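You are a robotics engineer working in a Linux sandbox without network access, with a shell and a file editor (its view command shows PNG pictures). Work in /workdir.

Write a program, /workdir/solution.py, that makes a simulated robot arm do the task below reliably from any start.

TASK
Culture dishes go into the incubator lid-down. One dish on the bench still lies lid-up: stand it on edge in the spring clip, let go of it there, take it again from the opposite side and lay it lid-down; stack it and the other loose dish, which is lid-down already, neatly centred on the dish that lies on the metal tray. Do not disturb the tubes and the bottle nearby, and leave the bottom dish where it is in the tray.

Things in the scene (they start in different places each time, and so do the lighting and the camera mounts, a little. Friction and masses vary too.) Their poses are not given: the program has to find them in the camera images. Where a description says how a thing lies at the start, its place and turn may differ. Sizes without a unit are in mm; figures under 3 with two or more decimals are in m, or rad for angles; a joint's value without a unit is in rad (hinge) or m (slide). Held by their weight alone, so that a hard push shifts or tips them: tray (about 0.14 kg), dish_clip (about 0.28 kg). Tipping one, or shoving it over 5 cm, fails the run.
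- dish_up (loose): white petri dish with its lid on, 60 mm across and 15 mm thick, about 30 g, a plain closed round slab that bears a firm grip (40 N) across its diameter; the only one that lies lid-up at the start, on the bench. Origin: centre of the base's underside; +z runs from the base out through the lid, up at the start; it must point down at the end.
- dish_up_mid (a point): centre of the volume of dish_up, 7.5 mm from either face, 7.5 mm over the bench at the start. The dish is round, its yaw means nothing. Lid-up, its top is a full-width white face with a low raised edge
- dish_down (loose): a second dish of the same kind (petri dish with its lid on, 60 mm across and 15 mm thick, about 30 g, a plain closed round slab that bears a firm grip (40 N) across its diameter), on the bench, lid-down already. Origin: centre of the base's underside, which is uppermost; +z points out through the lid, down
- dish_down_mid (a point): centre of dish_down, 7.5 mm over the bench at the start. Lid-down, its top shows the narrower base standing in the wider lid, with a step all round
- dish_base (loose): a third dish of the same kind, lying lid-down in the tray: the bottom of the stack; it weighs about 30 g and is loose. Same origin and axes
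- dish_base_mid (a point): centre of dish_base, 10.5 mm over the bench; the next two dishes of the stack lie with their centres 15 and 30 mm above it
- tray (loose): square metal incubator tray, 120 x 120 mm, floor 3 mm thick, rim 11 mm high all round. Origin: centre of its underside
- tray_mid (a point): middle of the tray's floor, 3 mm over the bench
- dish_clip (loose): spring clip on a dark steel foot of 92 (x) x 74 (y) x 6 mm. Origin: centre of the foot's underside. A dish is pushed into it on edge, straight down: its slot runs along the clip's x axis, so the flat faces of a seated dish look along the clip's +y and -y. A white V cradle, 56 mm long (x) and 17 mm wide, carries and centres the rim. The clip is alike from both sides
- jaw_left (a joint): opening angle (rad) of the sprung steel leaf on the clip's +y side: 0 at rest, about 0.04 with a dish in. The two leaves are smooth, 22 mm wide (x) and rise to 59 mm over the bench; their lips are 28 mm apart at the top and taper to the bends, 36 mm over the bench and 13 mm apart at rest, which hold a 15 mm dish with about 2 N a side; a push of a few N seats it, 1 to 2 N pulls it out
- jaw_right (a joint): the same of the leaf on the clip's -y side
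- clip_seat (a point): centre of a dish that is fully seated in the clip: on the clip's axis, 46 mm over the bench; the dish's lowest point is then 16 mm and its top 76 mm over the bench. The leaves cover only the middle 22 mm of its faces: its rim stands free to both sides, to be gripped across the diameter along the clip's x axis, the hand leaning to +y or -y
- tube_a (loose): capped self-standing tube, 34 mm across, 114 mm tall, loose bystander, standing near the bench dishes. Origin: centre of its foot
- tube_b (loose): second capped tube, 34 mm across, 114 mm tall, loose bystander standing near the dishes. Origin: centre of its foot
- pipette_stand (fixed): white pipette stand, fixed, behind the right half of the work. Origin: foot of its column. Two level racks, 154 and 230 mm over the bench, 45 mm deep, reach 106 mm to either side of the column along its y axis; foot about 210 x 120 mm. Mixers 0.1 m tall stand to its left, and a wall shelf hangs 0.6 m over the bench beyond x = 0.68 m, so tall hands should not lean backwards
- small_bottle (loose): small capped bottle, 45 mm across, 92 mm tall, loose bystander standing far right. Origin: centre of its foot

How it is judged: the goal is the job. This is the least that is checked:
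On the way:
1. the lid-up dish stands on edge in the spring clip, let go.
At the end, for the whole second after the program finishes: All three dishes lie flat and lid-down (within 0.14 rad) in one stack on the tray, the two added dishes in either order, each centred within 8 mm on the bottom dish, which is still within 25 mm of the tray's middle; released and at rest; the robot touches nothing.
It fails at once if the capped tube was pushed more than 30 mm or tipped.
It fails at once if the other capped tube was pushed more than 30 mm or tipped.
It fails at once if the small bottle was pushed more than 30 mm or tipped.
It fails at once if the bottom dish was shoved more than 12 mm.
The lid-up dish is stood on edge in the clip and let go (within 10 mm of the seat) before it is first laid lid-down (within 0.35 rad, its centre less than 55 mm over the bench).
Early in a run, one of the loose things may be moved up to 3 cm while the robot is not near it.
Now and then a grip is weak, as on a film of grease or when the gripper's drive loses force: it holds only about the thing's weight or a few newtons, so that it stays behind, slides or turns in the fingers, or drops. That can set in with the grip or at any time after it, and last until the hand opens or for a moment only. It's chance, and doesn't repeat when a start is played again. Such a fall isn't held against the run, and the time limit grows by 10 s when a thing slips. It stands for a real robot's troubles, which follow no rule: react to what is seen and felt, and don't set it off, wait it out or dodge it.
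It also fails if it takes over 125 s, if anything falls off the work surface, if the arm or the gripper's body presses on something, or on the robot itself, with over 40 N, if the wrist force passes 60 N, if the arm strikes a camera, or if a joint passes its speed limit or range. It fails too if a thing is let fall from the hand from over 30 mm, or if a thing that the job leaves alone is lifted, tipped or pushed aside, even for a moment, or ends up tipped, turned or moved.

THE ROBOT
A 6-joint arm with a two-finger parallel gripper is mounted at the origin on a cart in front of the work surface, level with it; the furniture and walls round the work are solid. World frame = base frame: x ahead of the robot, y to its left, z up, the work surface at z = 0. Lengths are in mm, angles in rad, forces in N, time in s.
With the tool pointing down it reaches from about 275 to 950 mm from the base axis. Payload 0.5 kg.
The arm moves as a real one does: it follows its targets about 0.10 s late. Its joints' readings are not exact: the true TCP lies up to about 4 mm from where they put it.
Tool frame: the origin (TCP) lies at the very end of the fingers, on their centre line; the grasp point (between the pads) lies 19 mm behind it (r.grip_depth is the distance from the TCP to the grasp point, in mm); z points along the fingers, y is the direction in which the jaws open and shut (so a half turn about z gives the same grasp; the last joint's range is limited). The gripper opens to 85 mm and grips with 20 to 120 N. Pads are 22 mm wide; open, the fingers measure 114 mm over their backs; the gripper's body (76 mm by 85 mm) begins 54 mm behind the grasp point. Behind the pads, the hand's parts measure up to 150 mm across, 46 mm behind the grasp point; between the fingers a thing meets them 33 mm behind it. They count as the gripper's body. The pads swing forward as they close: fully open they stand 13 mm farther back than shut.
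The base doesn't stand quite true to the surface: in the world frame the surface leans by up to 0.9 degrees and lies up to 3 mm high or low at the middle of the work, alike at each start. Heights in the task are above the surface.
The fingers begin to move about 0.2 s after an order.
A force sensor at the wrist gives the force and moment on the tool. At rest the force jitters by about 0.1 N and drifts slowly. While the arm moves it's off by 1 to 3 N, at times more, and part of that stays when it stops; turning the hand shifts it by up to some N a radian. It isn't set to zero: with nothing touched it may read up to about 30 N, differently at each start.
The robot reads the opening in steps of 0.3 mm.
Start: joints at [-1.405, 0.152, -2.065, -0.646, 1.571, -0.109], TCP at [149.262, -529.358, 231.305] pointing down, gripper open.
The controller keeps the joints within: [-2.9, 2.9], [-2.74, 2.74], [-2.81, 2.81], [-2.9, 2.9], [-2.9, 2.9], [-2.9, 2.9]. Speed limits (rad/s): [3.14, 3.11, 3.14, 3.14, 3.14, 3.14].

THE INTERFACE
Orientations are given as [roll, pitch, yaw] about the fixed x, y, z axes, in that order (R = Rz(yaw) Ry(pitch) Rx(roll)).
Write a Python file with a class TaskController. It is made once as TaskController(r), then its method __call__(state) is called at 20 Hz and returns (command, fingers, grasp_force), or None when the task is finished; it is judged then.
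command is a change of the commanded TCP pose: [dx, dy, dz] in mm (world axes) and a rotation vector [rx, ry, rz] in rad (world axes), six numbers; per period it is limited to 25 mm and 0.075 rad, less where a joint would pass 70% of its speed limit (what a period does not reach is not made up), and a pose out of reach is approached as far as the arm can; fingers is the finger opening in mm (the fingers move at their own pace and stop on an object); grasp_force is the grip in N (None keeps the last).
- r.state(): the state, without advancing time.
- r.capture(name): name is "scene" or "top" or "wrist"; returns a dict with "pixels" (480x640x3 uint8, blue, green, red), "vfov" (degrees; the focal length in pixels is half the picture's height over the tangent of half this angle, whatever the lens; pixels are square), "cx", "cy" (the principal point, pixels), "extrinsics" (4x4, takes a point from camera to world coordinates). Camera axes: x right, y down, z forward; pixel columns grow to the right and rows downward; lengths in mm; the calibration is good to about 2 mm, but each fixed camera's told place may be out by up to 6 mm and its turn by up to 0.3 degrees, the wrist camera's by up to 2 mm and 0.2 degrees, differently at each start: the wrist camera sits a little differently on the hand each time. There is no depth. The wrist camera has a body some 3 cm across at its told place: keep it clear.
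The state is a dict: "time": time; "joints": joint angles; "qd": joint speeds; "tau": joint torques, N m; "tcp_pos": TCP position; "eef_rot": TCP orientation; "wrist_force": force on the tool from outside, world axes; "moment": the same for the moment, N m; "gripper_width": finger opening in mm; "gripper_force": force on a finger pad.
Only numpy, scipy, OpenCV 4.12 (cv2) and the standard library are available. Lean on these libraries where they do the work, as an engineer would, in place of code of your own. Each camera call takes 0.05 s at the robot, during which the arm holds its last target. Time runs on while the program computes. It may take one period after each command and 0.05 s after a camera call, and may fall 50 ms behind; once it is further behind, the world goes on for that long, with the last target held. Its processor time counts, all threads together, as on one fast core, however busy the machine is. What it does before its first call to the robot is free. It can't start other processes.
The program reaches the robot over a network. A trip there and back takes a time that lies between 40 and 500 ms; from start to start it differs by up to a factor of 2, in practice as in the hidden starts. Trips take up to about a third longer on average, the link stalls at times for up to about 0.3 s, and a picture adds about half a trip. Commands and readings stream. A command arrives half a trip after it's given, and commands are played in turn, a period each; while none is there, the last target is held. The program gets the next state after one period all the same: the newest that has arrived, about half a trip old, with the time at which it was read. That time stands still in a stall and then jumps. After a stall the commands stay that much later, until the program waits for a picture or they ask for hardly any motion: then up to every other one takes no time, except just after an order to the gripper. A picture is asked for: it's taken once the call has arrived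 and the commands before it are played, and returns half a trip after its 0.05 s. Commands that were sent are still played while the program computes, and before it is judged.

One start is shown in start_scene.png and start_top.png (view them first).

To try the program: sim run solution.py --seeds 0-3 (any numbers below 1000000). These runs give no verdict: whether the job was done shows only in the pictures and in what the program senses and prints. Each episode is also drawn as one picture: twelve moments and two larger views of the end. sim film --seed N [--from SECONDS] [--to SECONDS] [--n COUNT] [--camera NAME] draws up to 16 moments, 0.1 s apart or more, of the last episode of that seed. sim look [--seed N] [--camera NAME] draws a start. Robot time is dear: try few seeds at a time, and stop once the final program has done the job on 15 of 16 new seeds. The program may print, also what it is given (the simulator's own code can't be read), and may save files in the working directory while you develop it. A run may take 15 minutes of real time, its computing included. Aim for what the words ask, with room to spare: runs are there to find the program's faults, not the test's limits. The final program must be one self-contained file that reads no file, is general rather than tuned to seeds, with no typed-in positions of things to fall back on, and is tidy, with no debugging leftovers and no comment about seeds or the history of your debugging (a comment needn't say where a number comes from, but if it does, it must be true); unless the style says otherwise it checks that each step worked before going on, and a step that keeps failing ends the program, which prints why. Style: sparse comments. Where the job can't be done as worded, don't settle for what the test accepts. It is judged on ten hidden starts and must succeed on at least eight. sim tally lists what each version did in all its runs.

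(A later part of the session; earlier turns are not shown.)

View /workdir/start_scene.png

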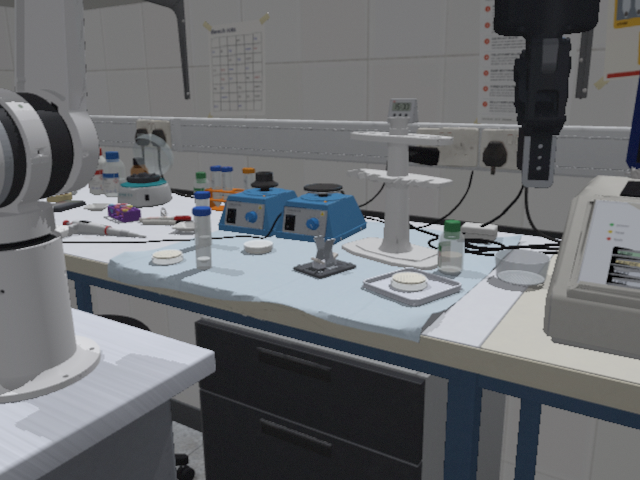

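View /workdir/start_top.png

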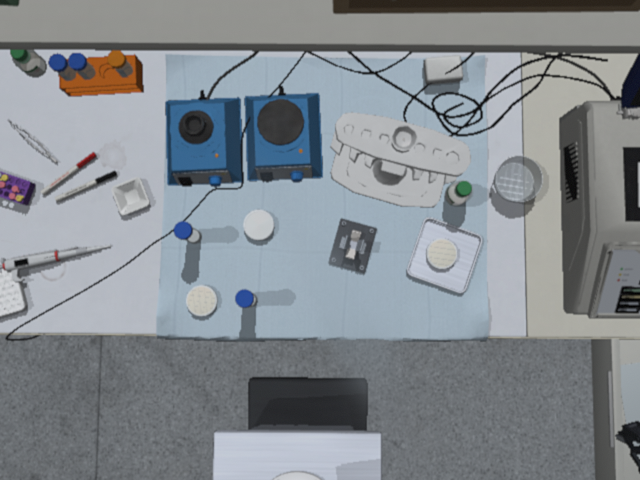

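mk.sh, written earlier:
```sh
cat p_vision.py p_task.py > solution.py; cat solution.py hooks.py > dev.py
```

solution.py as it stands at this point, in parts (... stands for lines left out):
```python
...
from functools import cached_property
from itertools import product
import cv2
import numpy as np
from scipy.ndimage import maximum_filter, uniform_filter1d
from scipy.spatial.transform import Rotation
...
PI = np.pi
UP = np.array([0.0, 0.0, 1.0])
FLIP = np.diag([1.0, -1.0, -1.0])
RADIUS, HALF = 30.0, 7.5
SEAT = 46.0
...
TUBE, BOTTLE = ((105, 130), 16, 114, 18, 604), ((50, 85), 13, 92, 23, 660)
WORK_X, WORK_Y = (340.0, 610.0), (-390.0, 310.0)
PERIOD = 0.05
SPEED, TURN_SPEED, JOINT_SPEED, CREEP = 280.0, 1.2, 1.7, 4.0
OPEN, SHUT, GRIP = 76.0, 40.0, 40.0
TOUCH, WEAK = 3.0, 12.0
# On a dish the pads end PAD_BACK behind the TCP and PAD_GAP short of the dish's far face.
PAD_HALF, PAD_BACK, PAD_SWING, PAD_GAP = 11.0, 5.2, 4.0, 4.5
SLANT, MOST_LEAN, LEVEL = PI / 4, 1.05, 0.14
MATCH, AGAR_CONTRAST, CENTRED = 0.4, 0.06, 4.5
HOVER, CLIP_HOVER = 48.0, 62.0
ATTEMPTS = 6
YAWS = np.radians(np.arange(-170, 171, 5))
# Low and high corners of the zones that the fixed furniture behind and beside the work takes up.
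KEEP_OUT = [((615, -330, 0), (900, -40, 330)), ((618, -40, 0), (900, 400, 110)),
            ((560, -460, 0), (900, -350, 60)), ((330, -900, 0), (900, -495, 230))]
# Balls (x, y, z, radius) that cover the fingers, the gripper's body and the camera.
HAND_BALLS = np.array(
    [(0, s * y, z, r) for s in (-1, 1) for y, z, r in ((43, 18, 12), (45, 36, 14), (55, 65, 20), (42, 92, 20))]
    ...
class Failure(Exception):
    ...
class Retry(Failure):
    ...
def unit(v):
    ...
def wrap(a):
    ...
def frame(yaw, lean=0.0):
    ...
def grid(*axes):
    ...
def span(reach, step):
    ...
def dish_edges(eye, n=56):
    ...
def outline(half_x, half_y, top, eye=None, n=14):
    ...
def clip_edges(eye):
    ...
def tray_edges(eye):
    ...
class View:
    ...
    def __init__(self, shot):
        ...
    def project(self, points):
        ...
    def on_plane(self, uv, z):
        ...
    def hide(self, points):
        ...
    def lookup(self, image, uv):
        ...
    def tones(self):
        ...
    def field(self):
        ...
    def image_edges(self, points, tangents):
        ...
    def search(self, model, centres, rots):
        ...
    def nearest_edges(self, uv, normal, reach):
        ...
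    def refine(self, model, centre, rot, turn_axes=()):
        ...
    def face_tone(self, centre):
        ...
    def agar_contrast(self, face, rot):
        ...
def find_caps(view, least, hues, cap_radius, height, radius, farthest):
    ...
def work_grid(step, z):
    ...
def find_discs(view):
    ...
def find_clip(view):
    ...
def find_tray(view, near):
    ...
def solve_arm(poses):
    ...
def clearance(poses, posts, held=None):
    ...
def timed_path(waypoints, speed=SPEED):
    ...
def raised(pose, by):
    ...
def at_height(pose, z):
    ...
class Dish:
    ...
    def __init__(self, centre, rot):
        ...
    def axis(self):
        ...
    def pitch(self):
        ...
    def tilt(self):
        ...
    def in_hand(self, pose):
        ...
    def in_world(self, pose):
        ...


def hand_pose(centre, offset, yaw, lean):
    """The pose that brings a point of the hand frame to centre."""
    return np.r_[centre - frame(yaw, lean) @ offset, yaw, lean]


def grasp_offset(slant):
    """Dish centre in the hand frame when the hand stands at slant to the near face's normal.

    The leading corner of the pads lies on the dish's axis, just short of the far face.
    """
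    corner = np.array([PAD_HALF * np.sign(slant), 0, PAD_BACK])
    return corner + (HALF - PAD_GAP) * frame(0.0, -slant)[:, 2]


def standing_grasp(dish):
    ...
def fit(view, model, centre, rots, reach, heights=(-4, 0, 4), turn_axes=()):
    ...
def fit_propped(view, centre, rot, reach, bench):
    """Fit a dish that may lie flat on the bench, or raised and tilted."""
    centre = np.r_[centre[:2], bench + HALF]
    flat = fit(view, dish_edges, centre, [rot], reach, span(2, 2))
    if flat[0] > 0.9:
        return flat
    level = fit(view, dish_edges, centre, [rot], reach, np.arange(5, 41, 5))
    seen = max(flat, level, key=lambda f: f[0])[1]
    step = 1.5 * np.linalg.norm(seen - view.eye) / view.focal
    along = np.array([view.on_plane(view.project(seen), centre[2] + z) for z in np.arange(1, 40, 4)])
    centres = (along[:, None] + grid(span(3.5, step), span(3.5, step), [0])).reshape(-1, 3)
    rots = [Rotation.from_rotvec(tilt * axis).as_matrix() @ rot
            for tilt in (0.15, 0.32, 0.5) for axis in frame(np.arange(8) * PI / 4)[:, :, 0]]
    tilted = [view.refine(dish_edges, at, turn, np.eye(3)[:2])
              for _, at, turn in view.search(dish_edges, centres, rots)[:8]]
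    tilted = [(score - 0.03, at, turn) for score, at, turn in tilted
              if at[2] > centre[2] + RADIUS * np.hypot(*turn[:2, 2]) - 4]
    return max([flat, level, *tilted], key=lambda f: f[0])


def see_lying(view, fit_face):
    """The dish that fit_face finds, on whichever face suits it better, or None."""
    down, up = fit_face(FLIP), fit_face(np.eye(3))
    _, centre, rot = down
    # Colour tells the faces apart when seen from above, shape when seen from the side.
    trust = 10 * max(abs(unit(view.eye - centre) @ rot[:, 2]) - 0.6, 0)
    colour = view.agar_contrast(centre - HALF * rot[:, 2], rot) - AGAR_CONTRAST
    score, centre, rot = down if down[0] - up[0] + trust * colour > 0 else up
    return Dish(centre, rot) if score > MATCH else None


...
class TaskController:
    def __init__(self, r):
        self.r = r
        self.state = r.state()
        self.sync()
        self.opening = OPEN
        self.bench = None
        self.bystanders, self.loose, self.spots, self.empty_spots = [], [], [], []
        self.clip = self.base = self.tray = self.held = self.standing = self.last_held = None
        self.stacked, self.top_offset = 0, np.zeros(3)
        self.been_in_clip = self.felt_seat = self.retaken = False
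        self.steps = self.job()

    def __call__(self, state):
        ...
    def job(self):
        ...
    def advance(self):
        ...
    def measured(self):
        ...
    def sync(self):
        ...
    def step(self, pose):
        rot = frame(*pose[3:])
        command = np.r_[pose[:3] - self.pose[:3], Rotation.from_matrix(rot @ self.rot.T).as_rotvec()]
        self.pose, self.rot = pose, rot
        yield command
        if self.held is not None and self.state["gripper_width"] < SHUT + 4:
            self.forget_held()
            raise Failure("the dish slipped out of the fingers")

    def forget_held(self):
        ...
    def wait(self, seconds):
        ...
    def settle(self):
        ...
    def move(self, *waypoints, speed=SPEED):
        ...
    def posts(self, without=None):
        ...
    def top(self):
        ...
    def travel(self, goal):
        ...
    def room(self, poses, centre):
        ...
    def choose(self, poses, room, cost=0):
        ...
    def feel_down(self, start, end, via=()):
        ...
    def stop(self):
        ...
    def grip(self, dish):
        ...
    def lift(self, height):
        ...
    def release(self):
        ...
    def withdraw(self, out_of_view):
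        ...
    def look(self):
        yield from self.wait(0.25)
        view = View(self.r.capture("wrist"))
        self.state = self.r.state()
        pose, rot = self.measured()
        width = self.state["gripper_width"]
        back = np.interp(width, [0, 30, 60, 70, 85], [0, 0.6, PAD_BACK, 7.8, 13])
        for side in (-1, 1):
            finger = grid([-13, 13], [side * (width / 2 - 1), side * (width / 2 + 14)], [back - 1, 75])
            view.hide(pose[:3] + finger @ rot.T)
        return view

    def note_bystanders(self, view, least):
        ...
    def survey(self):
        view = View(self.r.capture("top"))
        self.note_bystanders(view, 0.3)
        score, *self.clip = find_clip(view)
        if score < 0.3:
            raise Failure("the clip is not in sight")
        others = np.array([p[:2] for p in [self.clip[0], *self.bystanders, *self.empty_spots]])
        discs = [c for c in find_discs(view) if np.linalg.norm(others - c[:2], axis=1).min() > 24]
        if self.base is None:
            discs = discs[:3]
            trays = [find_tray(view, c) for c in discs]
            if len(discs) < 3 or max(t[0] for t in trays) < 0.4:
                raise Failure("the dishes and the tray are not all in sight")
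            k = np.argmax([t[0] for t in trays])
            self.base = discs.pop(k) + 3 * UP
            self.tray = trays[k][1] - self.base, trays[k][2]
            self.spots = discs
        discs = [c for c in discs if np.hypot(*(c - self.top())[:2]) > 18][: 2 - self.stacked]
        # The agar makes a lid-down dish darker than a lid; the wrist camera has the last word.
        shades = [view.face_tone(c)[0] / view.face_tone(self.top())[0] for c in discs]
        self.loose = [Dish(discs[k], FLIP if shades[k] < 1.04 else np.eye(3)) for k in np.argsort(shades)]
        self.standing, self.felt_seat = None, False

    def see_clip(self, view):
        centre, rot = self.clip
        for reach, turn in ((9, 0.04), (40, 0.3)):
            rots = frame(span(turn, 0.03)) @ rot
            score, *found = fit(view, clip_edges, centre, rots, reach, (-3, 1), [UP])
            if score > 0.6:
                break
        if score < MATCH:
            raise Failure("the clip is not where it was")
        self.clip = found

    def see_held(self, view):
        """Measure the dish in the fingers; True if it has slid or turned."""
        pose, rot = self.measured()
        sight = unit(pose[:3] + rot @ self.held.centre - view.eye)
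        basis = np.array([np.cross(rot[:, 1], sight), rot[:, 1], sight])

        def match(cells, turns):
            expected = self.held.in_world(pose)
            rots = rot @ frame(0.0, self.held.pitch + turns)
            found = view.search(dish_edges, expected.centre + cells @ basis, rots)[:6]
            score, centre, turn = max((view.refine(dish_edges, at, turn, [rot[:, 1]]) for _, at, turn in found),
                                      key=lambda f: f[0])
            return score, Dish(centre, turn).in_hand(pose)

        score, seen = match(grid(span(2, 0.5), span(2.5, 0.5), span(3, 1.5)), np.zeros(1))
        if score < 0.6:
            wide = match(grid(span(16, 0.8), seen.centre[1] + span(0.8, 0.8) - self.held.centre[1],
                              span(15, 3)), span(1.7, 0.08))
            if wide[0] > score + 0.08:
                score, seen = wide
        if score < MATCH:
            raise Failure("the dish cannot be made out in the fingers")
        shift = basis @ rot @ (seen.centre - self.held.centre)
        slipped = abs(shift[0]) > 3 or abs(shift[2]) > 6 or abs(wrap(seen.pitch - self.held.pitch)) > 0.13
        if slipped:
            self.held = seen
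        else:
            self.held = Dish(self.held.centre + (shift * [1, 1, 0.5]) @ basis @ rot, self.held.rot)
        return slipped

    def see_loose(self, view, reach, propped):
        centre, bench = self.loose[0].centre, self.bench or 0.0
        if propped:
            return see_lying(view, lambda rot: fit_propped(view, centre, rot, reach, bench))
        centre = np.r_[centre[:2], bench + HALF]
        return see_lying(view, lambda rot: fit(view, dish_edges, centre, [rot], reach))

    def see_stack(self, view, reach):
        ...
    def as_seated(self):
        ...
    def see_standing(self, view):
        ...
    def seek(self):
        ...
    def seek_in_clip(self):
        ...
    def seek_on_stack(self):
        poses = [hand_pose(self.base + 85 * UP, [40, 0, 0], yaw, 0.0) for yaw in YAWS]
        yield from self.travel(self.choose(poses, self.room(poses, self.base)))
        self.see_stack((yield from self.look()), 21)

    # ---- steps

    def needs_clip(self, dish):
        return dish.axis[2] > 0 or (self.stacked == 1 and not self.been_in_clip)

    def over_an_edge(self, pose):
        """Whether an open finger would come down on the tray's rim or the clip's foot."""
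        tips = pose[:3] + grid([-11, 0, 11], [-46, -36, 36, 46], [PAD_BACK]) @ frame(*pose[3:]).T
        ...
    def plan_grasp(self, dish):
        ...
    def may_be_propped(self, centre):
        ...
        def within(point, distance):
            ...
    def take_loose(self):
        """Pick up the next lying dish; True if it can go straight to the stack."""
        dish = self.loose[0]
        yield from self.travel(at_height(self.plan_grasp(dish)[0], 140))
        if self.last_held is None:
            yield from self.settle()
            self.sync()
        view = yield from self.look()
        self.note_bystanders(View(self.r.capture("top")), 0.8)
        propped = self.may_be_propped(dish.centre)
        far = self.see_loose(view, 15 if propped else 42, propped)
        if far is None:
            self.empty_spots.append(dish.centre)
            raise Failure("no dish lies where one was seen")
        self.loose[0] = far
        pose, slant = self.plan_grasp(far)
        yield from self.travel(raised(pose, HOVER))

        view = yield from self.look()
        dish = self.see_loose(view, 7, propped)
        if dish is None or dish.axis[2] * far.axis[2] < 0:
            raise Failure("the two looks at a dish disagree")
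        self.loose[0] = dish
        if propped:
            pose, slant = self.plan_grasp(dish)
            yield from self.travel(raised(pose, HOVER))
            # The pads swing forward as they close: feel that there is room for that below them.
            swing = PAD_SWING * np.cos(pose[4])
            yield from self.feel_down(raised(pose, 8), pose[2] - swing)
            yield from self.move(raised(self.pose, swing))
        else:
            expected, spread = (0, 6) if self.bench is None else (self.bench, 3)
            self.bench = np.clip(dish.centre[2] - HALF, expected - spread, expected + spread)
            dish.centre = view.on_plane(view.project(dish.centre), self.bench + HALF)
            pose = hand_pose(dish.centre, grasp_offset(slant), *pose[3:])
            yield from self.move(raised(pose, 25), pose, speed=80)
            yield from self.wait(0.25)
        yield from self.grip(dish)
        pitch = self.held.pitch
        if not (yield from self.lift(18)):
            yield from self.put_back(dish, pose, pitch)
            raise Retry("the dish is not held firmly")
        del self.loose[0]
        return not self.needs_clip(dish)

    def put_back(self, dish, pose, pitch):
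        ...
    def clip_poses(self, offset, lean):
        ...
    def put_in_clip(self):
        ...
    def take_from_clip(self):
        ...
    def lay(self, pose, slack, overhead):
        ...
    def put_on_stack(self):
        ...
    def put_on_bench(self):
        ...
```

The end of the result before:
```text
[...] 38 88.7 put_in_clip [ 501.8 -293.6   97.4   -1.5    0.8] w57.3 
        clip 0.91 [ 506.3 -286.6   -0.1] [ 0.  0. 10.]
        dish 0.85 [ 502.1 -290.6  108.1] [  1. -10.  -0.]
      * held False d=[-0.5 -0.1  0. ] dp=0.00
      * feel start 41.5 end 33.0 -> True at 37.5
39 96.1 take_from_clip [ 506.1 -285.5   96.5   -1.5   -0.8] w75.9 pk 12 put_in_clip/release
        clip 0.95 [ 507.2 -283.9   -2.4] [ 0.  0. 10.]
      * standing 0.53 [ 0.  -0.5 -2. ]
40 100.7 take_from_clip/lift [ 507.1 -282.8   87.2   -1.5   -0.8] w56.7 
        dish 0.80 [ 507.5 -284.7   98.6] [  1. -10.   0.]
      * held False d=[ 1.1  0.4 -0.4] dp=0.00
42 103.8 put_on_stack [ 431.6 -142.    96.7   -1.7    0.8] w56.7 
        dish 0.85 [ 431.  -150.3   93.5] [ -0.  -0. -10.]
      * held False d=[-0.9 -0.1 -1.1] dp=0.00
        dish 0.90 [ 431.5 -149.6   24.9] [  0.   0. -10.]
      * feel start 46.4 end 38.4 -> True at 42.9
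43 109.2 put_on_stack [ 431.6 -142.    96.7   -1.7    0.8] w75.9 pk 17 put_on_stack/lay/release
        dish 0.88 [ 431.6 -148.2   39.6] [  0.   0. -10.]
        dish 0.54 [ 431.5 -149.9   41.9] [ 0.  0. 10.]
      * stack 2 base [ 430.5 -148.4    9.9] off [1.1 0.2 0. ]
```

```bash
cd /workdir; python3 - <<'E'
import re
s=open('p_task.py').read()
def sub(a,b):
    global s
    assert a in s,a
    s=s.replace(a,b)
sub('''        yield command
        if self.held''','''        yield command
        self.check_held()

    def check_held(self):
        if self.held''')
sub('''        self.state = self.r.state()
        pose, rot''','''        self.state = self.r.state()
        self.check_held()
        pose, rot''')
sub('''        self.clip = found
''','''        # The size of the foot gives its height only roughly, so a later look hardly changes it.
        expected, spread = (centre[2], 1) if self.clip_seen else (self.base[2] - 3 - HALF, 3.5)
        height = np.clip(found[0][2], expected - spread, expected + spread)
        self.clip, self.clip_seen = (view.on_plane(view.project(found[0]), height), found[1]), True
''')
sub("rots, reach, (-3, 1), [UP])","rots, reach, (-2, 1), [UP])")
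sub('''        score, *self.clip = find_clip(view)
        if score < 0.3:
            raise Failure("the clip is not in sight")
''','''        score, centre, rot = find_clip(view)
        if score < 0.3:
            raise Failure("the clip is not in sight")
        self.clip = (np.r_[centre[:2], self.clip[0][2]] if self.clip_seen else centre), rot
''')
sub("self.been_in_clip = self.felt_seat = self.retaken = False","self.clip_seen = self.been_in_clip = self.felt_seat = self.retaken = False")
sub("    return max([flat, level, *tilted], key=lambda f: f[0])","    return max([flat, (level[0] - 0.06, *level[1:]), *tilted], key=lambda f: f[0])")
sub("def see_lying(view, fit_face):","def see_lying(view, fit_face, favour_down=0.0):")
sub("+ trust * colour > 0","+ trust * colour + favour_down > 0")
sub("def see_loose(self, view, reach, propped):","def see_loose(self, view, reach, propped, favour_down=0.0):")
sub("fit_propped(view, centre, rot, reach, bench))","fit_propped(view, centre, rot, reach, bench), favour_down)")
sub("centre, [rot], reach))\n","centre, [rot], reach), favour_down)\n")
sub("self.see_loose(view, 7, propped)","self.see_loose(view, 7, propped, -0.15 * np.sign(far.axis[2]))")
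sub("span(2, 0.5), span(2.5, 0.5), span(3, 1.5)","span(2, 0.5), span(4, 0.5), span(3, 1.5)")
sub('''            wide = match(grid(span(16, 0.8), seen.centre[1] + span(0.8, 0.8) - self.held.centre[1],
                              span(15, 3)), span(1.7, 0.08))''','''            wide = match(grid(span(16, 0.8), span(1.6, 0.8), span(15, 3)), span(1.7, 0.08))''')
# sideways camera error
a=s.index("def grasp_offset("); b=s.index("def fit(")
s=s[:a]+s[b:]
sub('''    def needs_clip(''','''    def grasp_offset(self, slant):
        """Dish centre in the hand frame when the hand stands at slant to the near face's normal.

        The leading corner of the pads lies on the dish's axis, just short of the far face.
        """
        corner = np.array([PAD_HALF * np.sign(slant), self.jaw_middle, PAD_BACK])
        return corner + (HALF - PAD_GAP) * frame(0.0, -slant)[:, 2]

    def standing_grasp(self, dish):
        """The pose that takes a dish on edge from its base side."""
        yaw = np.arctan2(dish.axis[1], dish.axis[0])
        return hand_pose(dish.centre, self.grasp_offset(SLANT), yaw, -SLANT - np.arcsin(dish.axis[2]))

    def needs_clip(''')
s=re.sub(r'(?<![.\w])(?<!def )(grasp_offset|standing_grasp)\(',r'self.\1(',s)
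sub("        self.bench = None\n","        self.bench, self.jaw_middle = None, 0.0\n")
sub('''        return slipped
''','''        if not slipped:
            self.jaw_middle = self.held.centre[1]
        return slipped
''')
sub('''@ basis @ rot, self.held.rot)
        if not slipped:
            self.jaw_middle''','''@ basis @ rot, self.held.rot)
            # The jaws centre the dish, so any sideways offset is the camera's own error.
            self.jaw_middle''')
open('p_task.py','w').write(s)
s=open('p_vision.py').read().replace("ATTEMPTS = 6","ATTEMPTS = 8")
open('p_vision.py','w').write(s)
E
sh mk.sh; awk 'length>115' solution.py; grep -n "grasp_offset\|standing_grasp" solution.py; sim run solution.py --seeds 200-203
```

```text
787:        yield from self.travel(raised(self.standing_grasp(self.as_seated()), CLIP_HOVER))
797:    def grasp_offset(self, slant):
805:    def standing_grasp(self, dish):
808:        return hand_pose(dish.centre, self.grasp_offset(SLANT), yaw, -SLANT - np.arcsin(dish.axis[2]))
829:        poses = [hand_pose(dish.centre, self.grasp_offset(slant), yaw, lean) for yaw, lean, slant in options]
879:            pose = hand_pose(dish.centre, self.grasp_offset(slant), *pose[3:])
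908:            retake = self.room(self.clip_poses(self.grasp_offset(SLANT), -SLANT), self.clip[0])
926:        yield from self.travel(raised(self.standing_grasp(self.as_seated()), CLIP_HOVER))
933:        pose = self.standing_grasp(dish)
seed 200: ran (61.46 s, 2.33 s of it while the program computed)
  peaks (forces smoothed over 0.04 s; joint_speed as a share of its limit): {'wrist_N': 11.94, 'joint_speed': 0.5}
  printed:
    Dish 1 lies on the stack, 1.8 mm off centre.
    Dish 2 lies on the stack, 0.6 mm off centre.
    Stack finished after 60 s.
seed 201: ran (60.95 s, 2.14 s of it while the program computed)
  peaks (forces smoothed over 0.04 s; joint_speed as a share of its limit): {'wrist_N': 17.76, 'joint_speed': 0.42}
  printed:
    Dish 1 lies on the stack, 1.0 mm off centre.
    Dish 2 lies on the stack, 1.4 mm off centre.
    Stack finished after 59 s.
seed 202: ran (56.82 s, 1.08 s of it while the program computed)
  peaks (forces smoothed over 0.04 s; joint_speed as a share of its limit): {'wrist_N': 16.56, 'joint_speed': 0.45}
  printed:
    Dish 1 lies on the stack, 1.2 mm off centre.
    Dish 2 lies on the stack, 0.7 mm off centre.
    Stack finished after 55 s.
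seed 203: ran (60.18 s, 2.25 s of it while the program computed)
  peaks (forces smoothed over 0.04 s; joint_speed as a share of its limit): {'wrist_N': 14.82, 'joint_speed': 0.42}
  printed:
    Dish 1 lies on the stack, 1.7 mm off centre.
    Dish 2 lies on the stack, 0.5 mm off centre.
    Stack finished after 59 s.
seed 200 drawn, picture: /workdir/pics/film_35_200.png
seed 201 drawn, picture: /workdir/pics/film_35_201.png
seed 202 drawn, picture: /workdir/pics/film_35_202.png
seed 203 drawn, picture: /workdir/pics/film_35_203.png
4 run
```

```bash
cd /workdir; wc -l solution.py; grep -o "def [a-z_]*" solution.py | sort | uniq -d; sim run solution.py --seeds 204-209 | grep -v drawn
```

```text
989 solution.py
def __init__
seed 204: ran (57.32 s, 1.08 s of it while the program computed)
  peaks (forces smoothed over 0.04 s; joint_speed as a share of its limit): {'wrist_N': 11.48, 'joint_speed': 0.42}
  printed:
    Dish 1 lies on the stack, 1.2 mm off centre.
    Dish 2 lies on the stack, 0.9 mm off centre.
    Stack finished after 56 s.
seed 205: ran (59.06 s, 1.07 s of it while the program computed)
  peaks (forces smoothed over 0.04 s; joint_speed as a share of its limit): {'wrist_N': 13.99, 'joint_speed': 0.36}
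  printed:
    Dish 1 lies on the stack, 1.3 mm off centre.
    Dish 2 lies on the stack, 1.6 mm off centre.
    Stack finished after 58 s.
seed 206: ran (58.55 s, 0.76 s of it while the program computed)
  peaks (forces smoothed over 0.04 s; joint_speed as a share of its limit): {'wrist_N': 10.48, 'joint_speed': 0.5}
  printed:
    Dish 1 lies on the stack, 1.5 mm off centre.
    Dish 2 lies on the stack, 0.5 mm off centre.
    Stack finished after 57 s.
seed 207: ran (55.02 s, 0.93 s of it while the program computed)
  peaks (forces smoothed over 0.04 s; joint_speed as a share of its limit): {'wrist_N': 10.87, 'joint_speed': 0.36}
  printed:
    Dish 1 lies on the stack, 1.6 mm off centre.
    Dish 2 lies on the stack, 0.7 mm off centre.
    Stack finished after 54 s.
seed 208: ran (65.79 s, 1.52 s of it while the program computed)
  peaks (forces smoothed over 0.04 s; joint_speed as a share of its limit): {'wrist_N': 14.55, 'joint_speed': 0.48}
  printed:
    At 11 s: the dish slipped out of the fingers.
    Dish 1 lies on the stack, 1.5 mm off centre.
    Dish 2 lies on the stack, 0.8 mm off centre.
    Stack finished after 64 s.
seed 209: ran (56.06 s, 0.98 s of it while the program computed)
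  peaks (forces smoothed over 0.04 s; joint_speed as a share of its limit): {'wrist_N': 14.61, 'joint_speed': 0.42}
  printed:
    Dish 1 lies on the stack, 1.7 mm off centre.
    Dish 2 lies on the stack, 1.5 mm off centre.
    Stack finished after 55 s.
6 run
```

```bash
cd /workdir; sim run solution.py --seeds 210-215 | grep -v drawn; python3 - <<'E'
import cv2,glob,numpy as np
ims=[]
for s in range(200,216):
    im=cv2.imread(glob.glob(f'pics/film_*_{s}.png')[0]); b=im[675:]
    t=np.hstack([b[:300,150:480],b[170:370,750:1110][:,:].repeat(1,0) if 0 else cv2.resize(b[150:350,740:1100],(540,300))])
    t=cv2.resize(t,None,fx=.72,fy=.72,interpolation=cv2.INTER_AREA); cv2.putText(t,str(s),(5,20),0,.7,(0,0,255),2); ims.append(t)
ims+=[ims[0]*0]*2
cv2.imwrite('m.png',np.vstack([np.hstack(ims[i:i+3]) for i in range(0,18,3)]))
E
```

View /workdir/m.png

```text
seed 210: ran (60.04 s, 2.41 s of it while the program computed)
  peaks (forces smoothed over 0.04 s; joint_speed as a share of its limit): {'wrist_N': 21.89, 'joint_speed': 0.43}
  printed:
    Dish 1 lies on the stack, 2.2 mm off centre.
    Dish 2 lies on the stack, 0.5 mm off centre.
    Stack finished after 59 s.
seed 211: ran (58.8 s, 2.31 s of it while the program computed)
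  peaks (forces smoothed over 0.04 s; joint_speed as a share of its limit): {'wrist_N': 18.65, 'joint_speed': 0.44}
  printed:
    Dish 1 lies on the stack, 0.7 mm off centre.
    Dish 2 lies on the stack, 1.5 mm off centre.
    Stack finished after 57 s.
seed 212: ran (71.64 s, 1.47 s of it while the program computed)
  peaks (forces smoothed over 0.04 s; joint_speed as a share of its limit): {'wrist_N': 21.45, 'joint_speed': 0.49}
  printed:
    At 12 s: the dish slipped out of the fingers.
    Dish 1 lies on the stack, 1.3 mm off centre.
    Dish 2 lies on the stack, 1.6 mm off centre.
    Stack finished after 70 s.
seed 213: ran (57.79 s, 1.02 s of it while the program computed)
  peaks (forces smoothed over 0.04 s; joint_speed as a share of its limit): {'wrist_N': 16.52, 'joint_speed': 0.44}
  printed:
    Dish 1 lies on the stack, 1.1 mm off centre.
    Dish 2 lies on the stack, 0.3 mm off centre.
    Stack finished after 56 s.
seed 214: ran (61.11 s, 2.38 s of it while the program computed)
  peaks (forces smoothed over 0.04 s; joint_speed as a share of its limit): {'wrist_N': 12.11, 'joint_speed': 0.45}
  printed:
    Dish 1 lies on the stack, 1.4 mm off centre.
    Dish 2 lies on the stack, 1.2 mm off centre.
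    Stack finished after 60 s.
seed 215: ran (63.88 s, 1.05 s of it while the program computed)
  peaks (forces smoothed over 0.04 s; joint_speed as a share of its limit): {'wrist_N': 19.13, 'joint_speed': 0.48}
  printed:
    Dish 1 lies on the stack, 1.6 mm off centre.
    Dish 2 lies on the stack, 1.1 mm off centre.
    Stack finished after 62 s.
6 run
```

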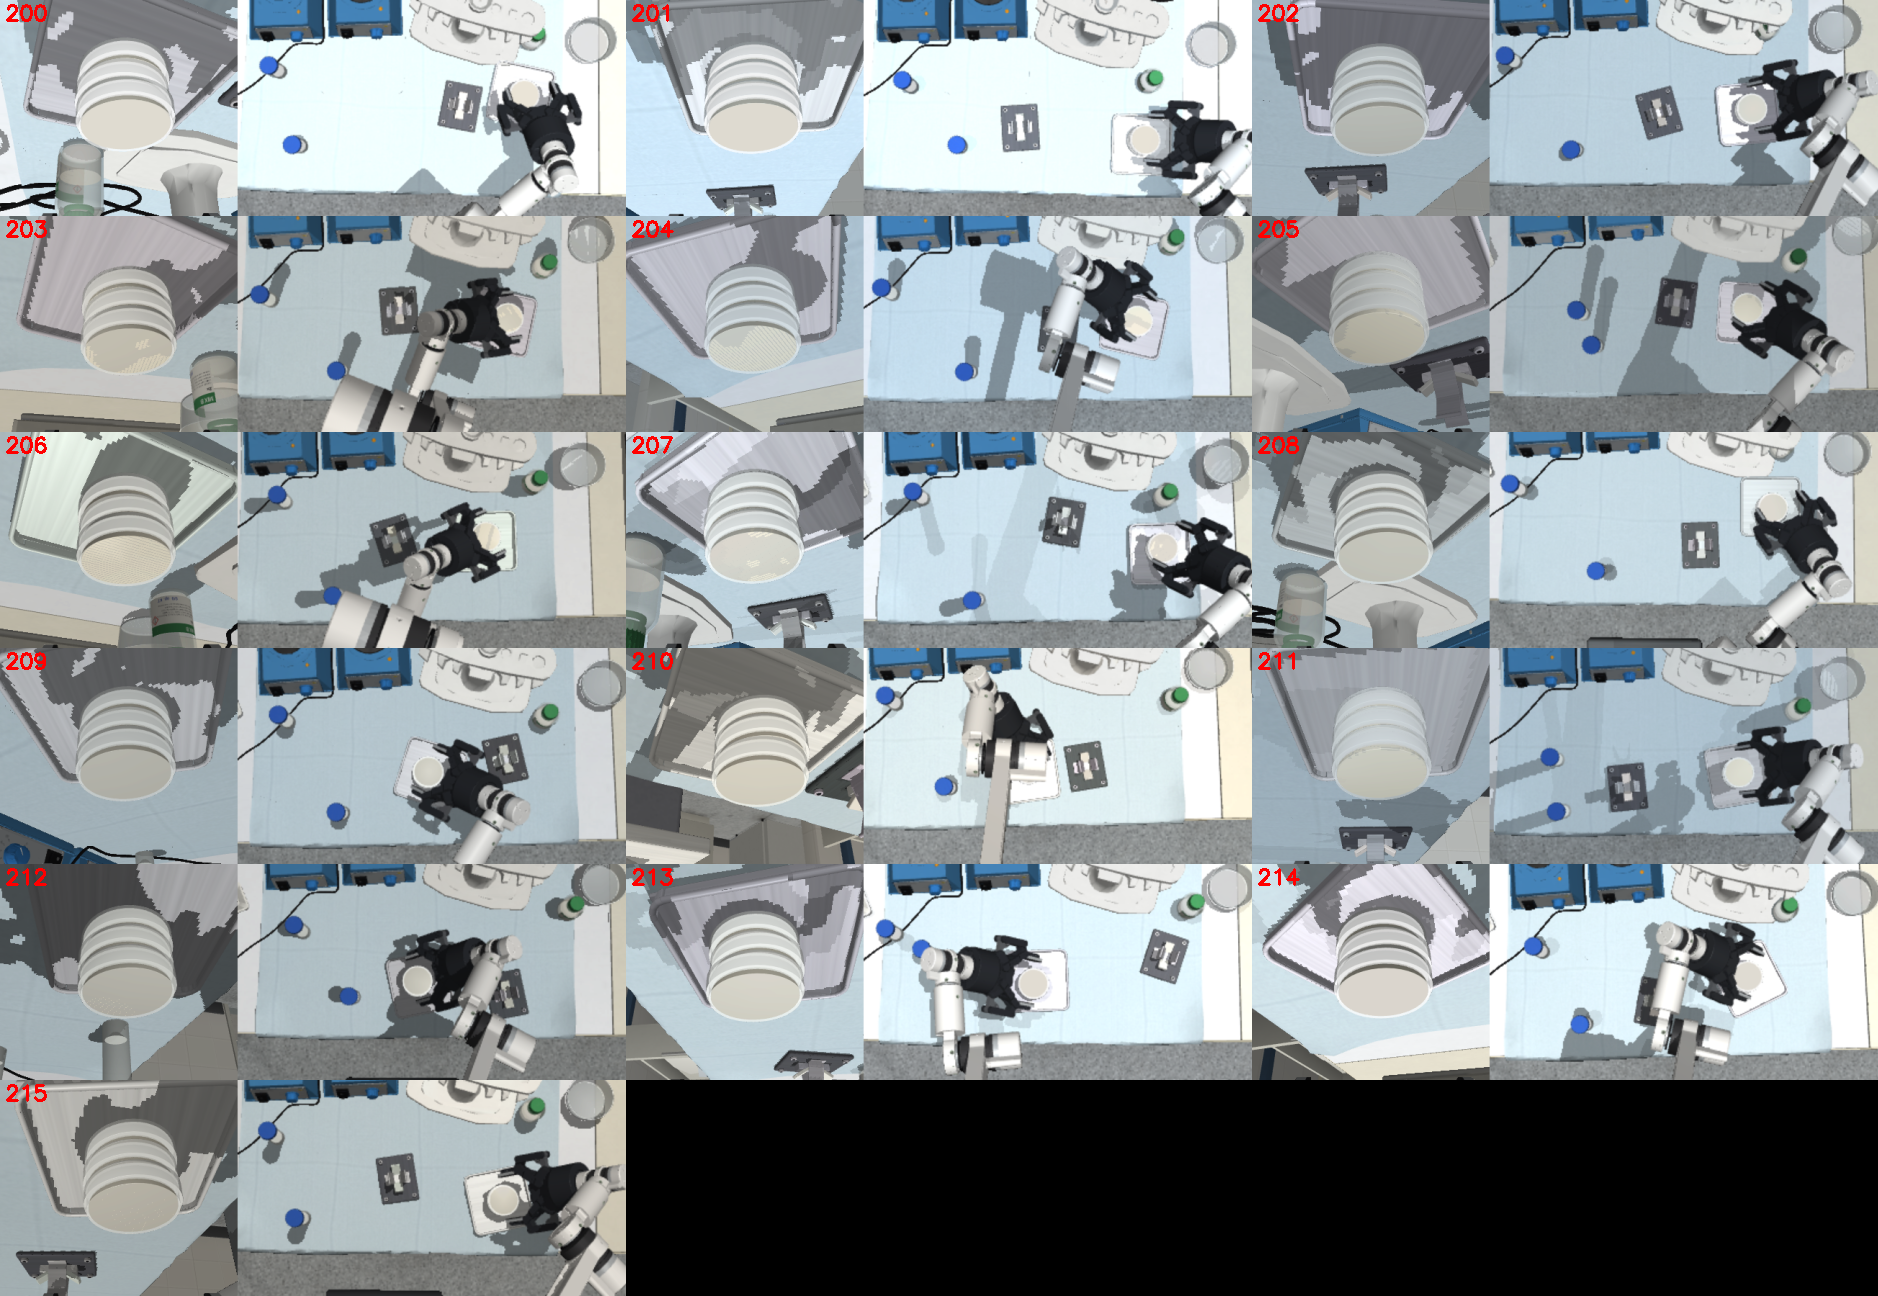

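```bash
cd /workdir; python3 - <<'E'
import subprocess,cv2,numpy as np
for s in range(200,216):
    p=subprocess.run(f'sim film --seed {s} --n 16 --camera top',shell=True,capture_output=True,text=True).stdout.split()[-1]
    im=cv2.imread(p); h,w=im.shape[0]//4,im.shape[1]//4; tr=[]
    for k in range(16):
        t=im[k//4*h:k//4*h+h,k%4*w:k%4*w+w]; hsv=cv2.cvtColor(t,cv2.COLOR_BGR2HSV)
        m=cv2.inRange(hsv,(108,110,70),(120,255,255))|cv2.inRange(hsv,(50,90,50),(85,255,255)); m[:int(h*.33)]=0; m[:,:int(w*.2)]=0; m[:,int(w*.8):]=0
        n,_,st,c=cv2.connectedComponentsWithStats(m)
        for a,u in zip(st[1:,4],c[1:]):
            if a<25: continue
            for T in tr:
                if np.linalg.norm(T[-1][1]-u)<10: T.append((k,u,a)); break
            else: tr.append([(k,u,a)])
    out=[]
    for T in tr:
        A=np.median([x[2] for x in T]); T=[x for x in T if x[2]>.88*A]
        if len(T)<3: continue
        d=np.array([np.linalg.norm(x[1]-T[-1][1])*3.9 for x in T]); mv=[x[0] for x,e in zip(T,d) if e>3]
        out.append('%.1fmm%s'%(d.max(),' (until frame %d)'%max(mv) if mv else ''))
    print(s,out)
E
sim tally | tail -8; grep -n "seed\|debug\|open(" solution.py
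```

```text
200 ['0.8mm', '0.3mm']
201 ['0.0mm', '0.0mm', '1.1mm']
202 ['0.4mm', '0.4mm']
203 ['0.0mm', '0.3mm', '0.7mm']
204 ['0.0mm', '0.0mm', '0.2mm']
205 ['0.3mm', '0.9mm', '0.3mm']
206 ['0.0mm', '0.3mm', '0.8mm']
207 ['0.3mm', '0.4mm', '0.6mm']
208 ['0.6mm', '1.3mm']
209 ['0.0mm', '0.0mm', '0.3mm']
210 ['0.0mm', '0.0mm', '0.4mm']
211 ['0.0mm', '0.9mm', '0.4mm']
212 ['0.0mm', '0.5mm', '0.9mm']
213 ['0.0mm', '0.0mm', '0.0mm']
214 ['0.0mm', '0.6mm', '0.6mm']
215 ['0.0mm', '0.2mm', '0.3mm']
version 6, dev.py: 4 runs, on seeds 9-12; peak wrist force 16 N, highest fall 0 mm, largest shift of a thing to be left alone 3 mm
version 7, dev_a.py: 1 runs, on seeds 13; peak wrist force 18 N, highest fall 26 mm, largest shift of a thing to be left alone 3 mm
version 8, dev_b.py: 1 runs, on seeds 14; peak wrist force 18 N, highest fall 43 mm, largest shift of a thing to be left alone 2 mm
version 9, solution.py: 4 runs, on seeds 100-103; peak wrist force 19 N, highest fall 0 mm, largest shift of a thing to be left alone 3 mm
version 10, dev.py: 1 runs, on seeds 102; peak wrist force 14 N, highest fall 0 mm, largest shift of a thing to be left alone 0 mm
version 11, dev_a.py: 1 runs, on seeds 15; peak wrist force 14 N, highest fall 0 mm, largest shift of a thing to be left alone 1 mm
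version 12, dev_b.py: 1 runs, on seeds 16; peak wrist force 17 N, highest fall 68 mm, largest shift of a thing to be left alone 1 mm
version 13, solution.py as it stands: 16 runs, on seeds 200-215; peak wrist force 22 N, highest fall 0 mm, largest shift of a thing to be left alone 2 mm
```

```bash
cd /workdir; sim tally | head -8; mkdir -p scratch; mv an?.py t?.py cal.py crop.py show.py sm.py tr.py ld.py hooks.py inj.py dev*.py probe*.py p_*.py mk.sh m.png m2.png d old scratch/; rm -rf __pycache__; ls
```

```text
versions 1-1: 1 runs
version 2, probe2.py: 10 runs, on seeds 0-9; peak wrist force 0 N, highest fall 0 mm, largest shift of a thing to be left alone 1 mm
version 3, dev.py: 2 runs, on seeds 1,5; peak wrist force 64 N, highest fall 0 mm, largest shift of a thing to be left alone 4 mm
version 4, dev.py: 2 runs, on seeds 3,5; peak wrist force 11 N, highest fall 0 mm, largest shift of a thing to be left alone 6 mm
version 5, dev.py: 3 runs, on seeds 7-9; peak wrist force 16 N, highest fall 0 mm, largest shift of a thing to be left alone 2 mm
version 6, dev.py: 4 runs, on seeds 9-12; peak wrist force 16 N, highest fall 0 mm, largest shift of a thing to be left alone 3 mm
version 7, dev_a.py: 1 runs, on seeds 13; peak wrist force 18 N, highest fall 26 mm, largest shift of a thing to be left alone 3 mm
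version 8, dev_b.py: 1 runs, on seeds 14; peak wrist force 18 N, highest fall 43 mm, largest shift of a thing to be left alone 2 mm
pics
scratch
solution.py
start_scene.png
start_top.png
mv: cannot stat 'tr.py': No such file or directory
```

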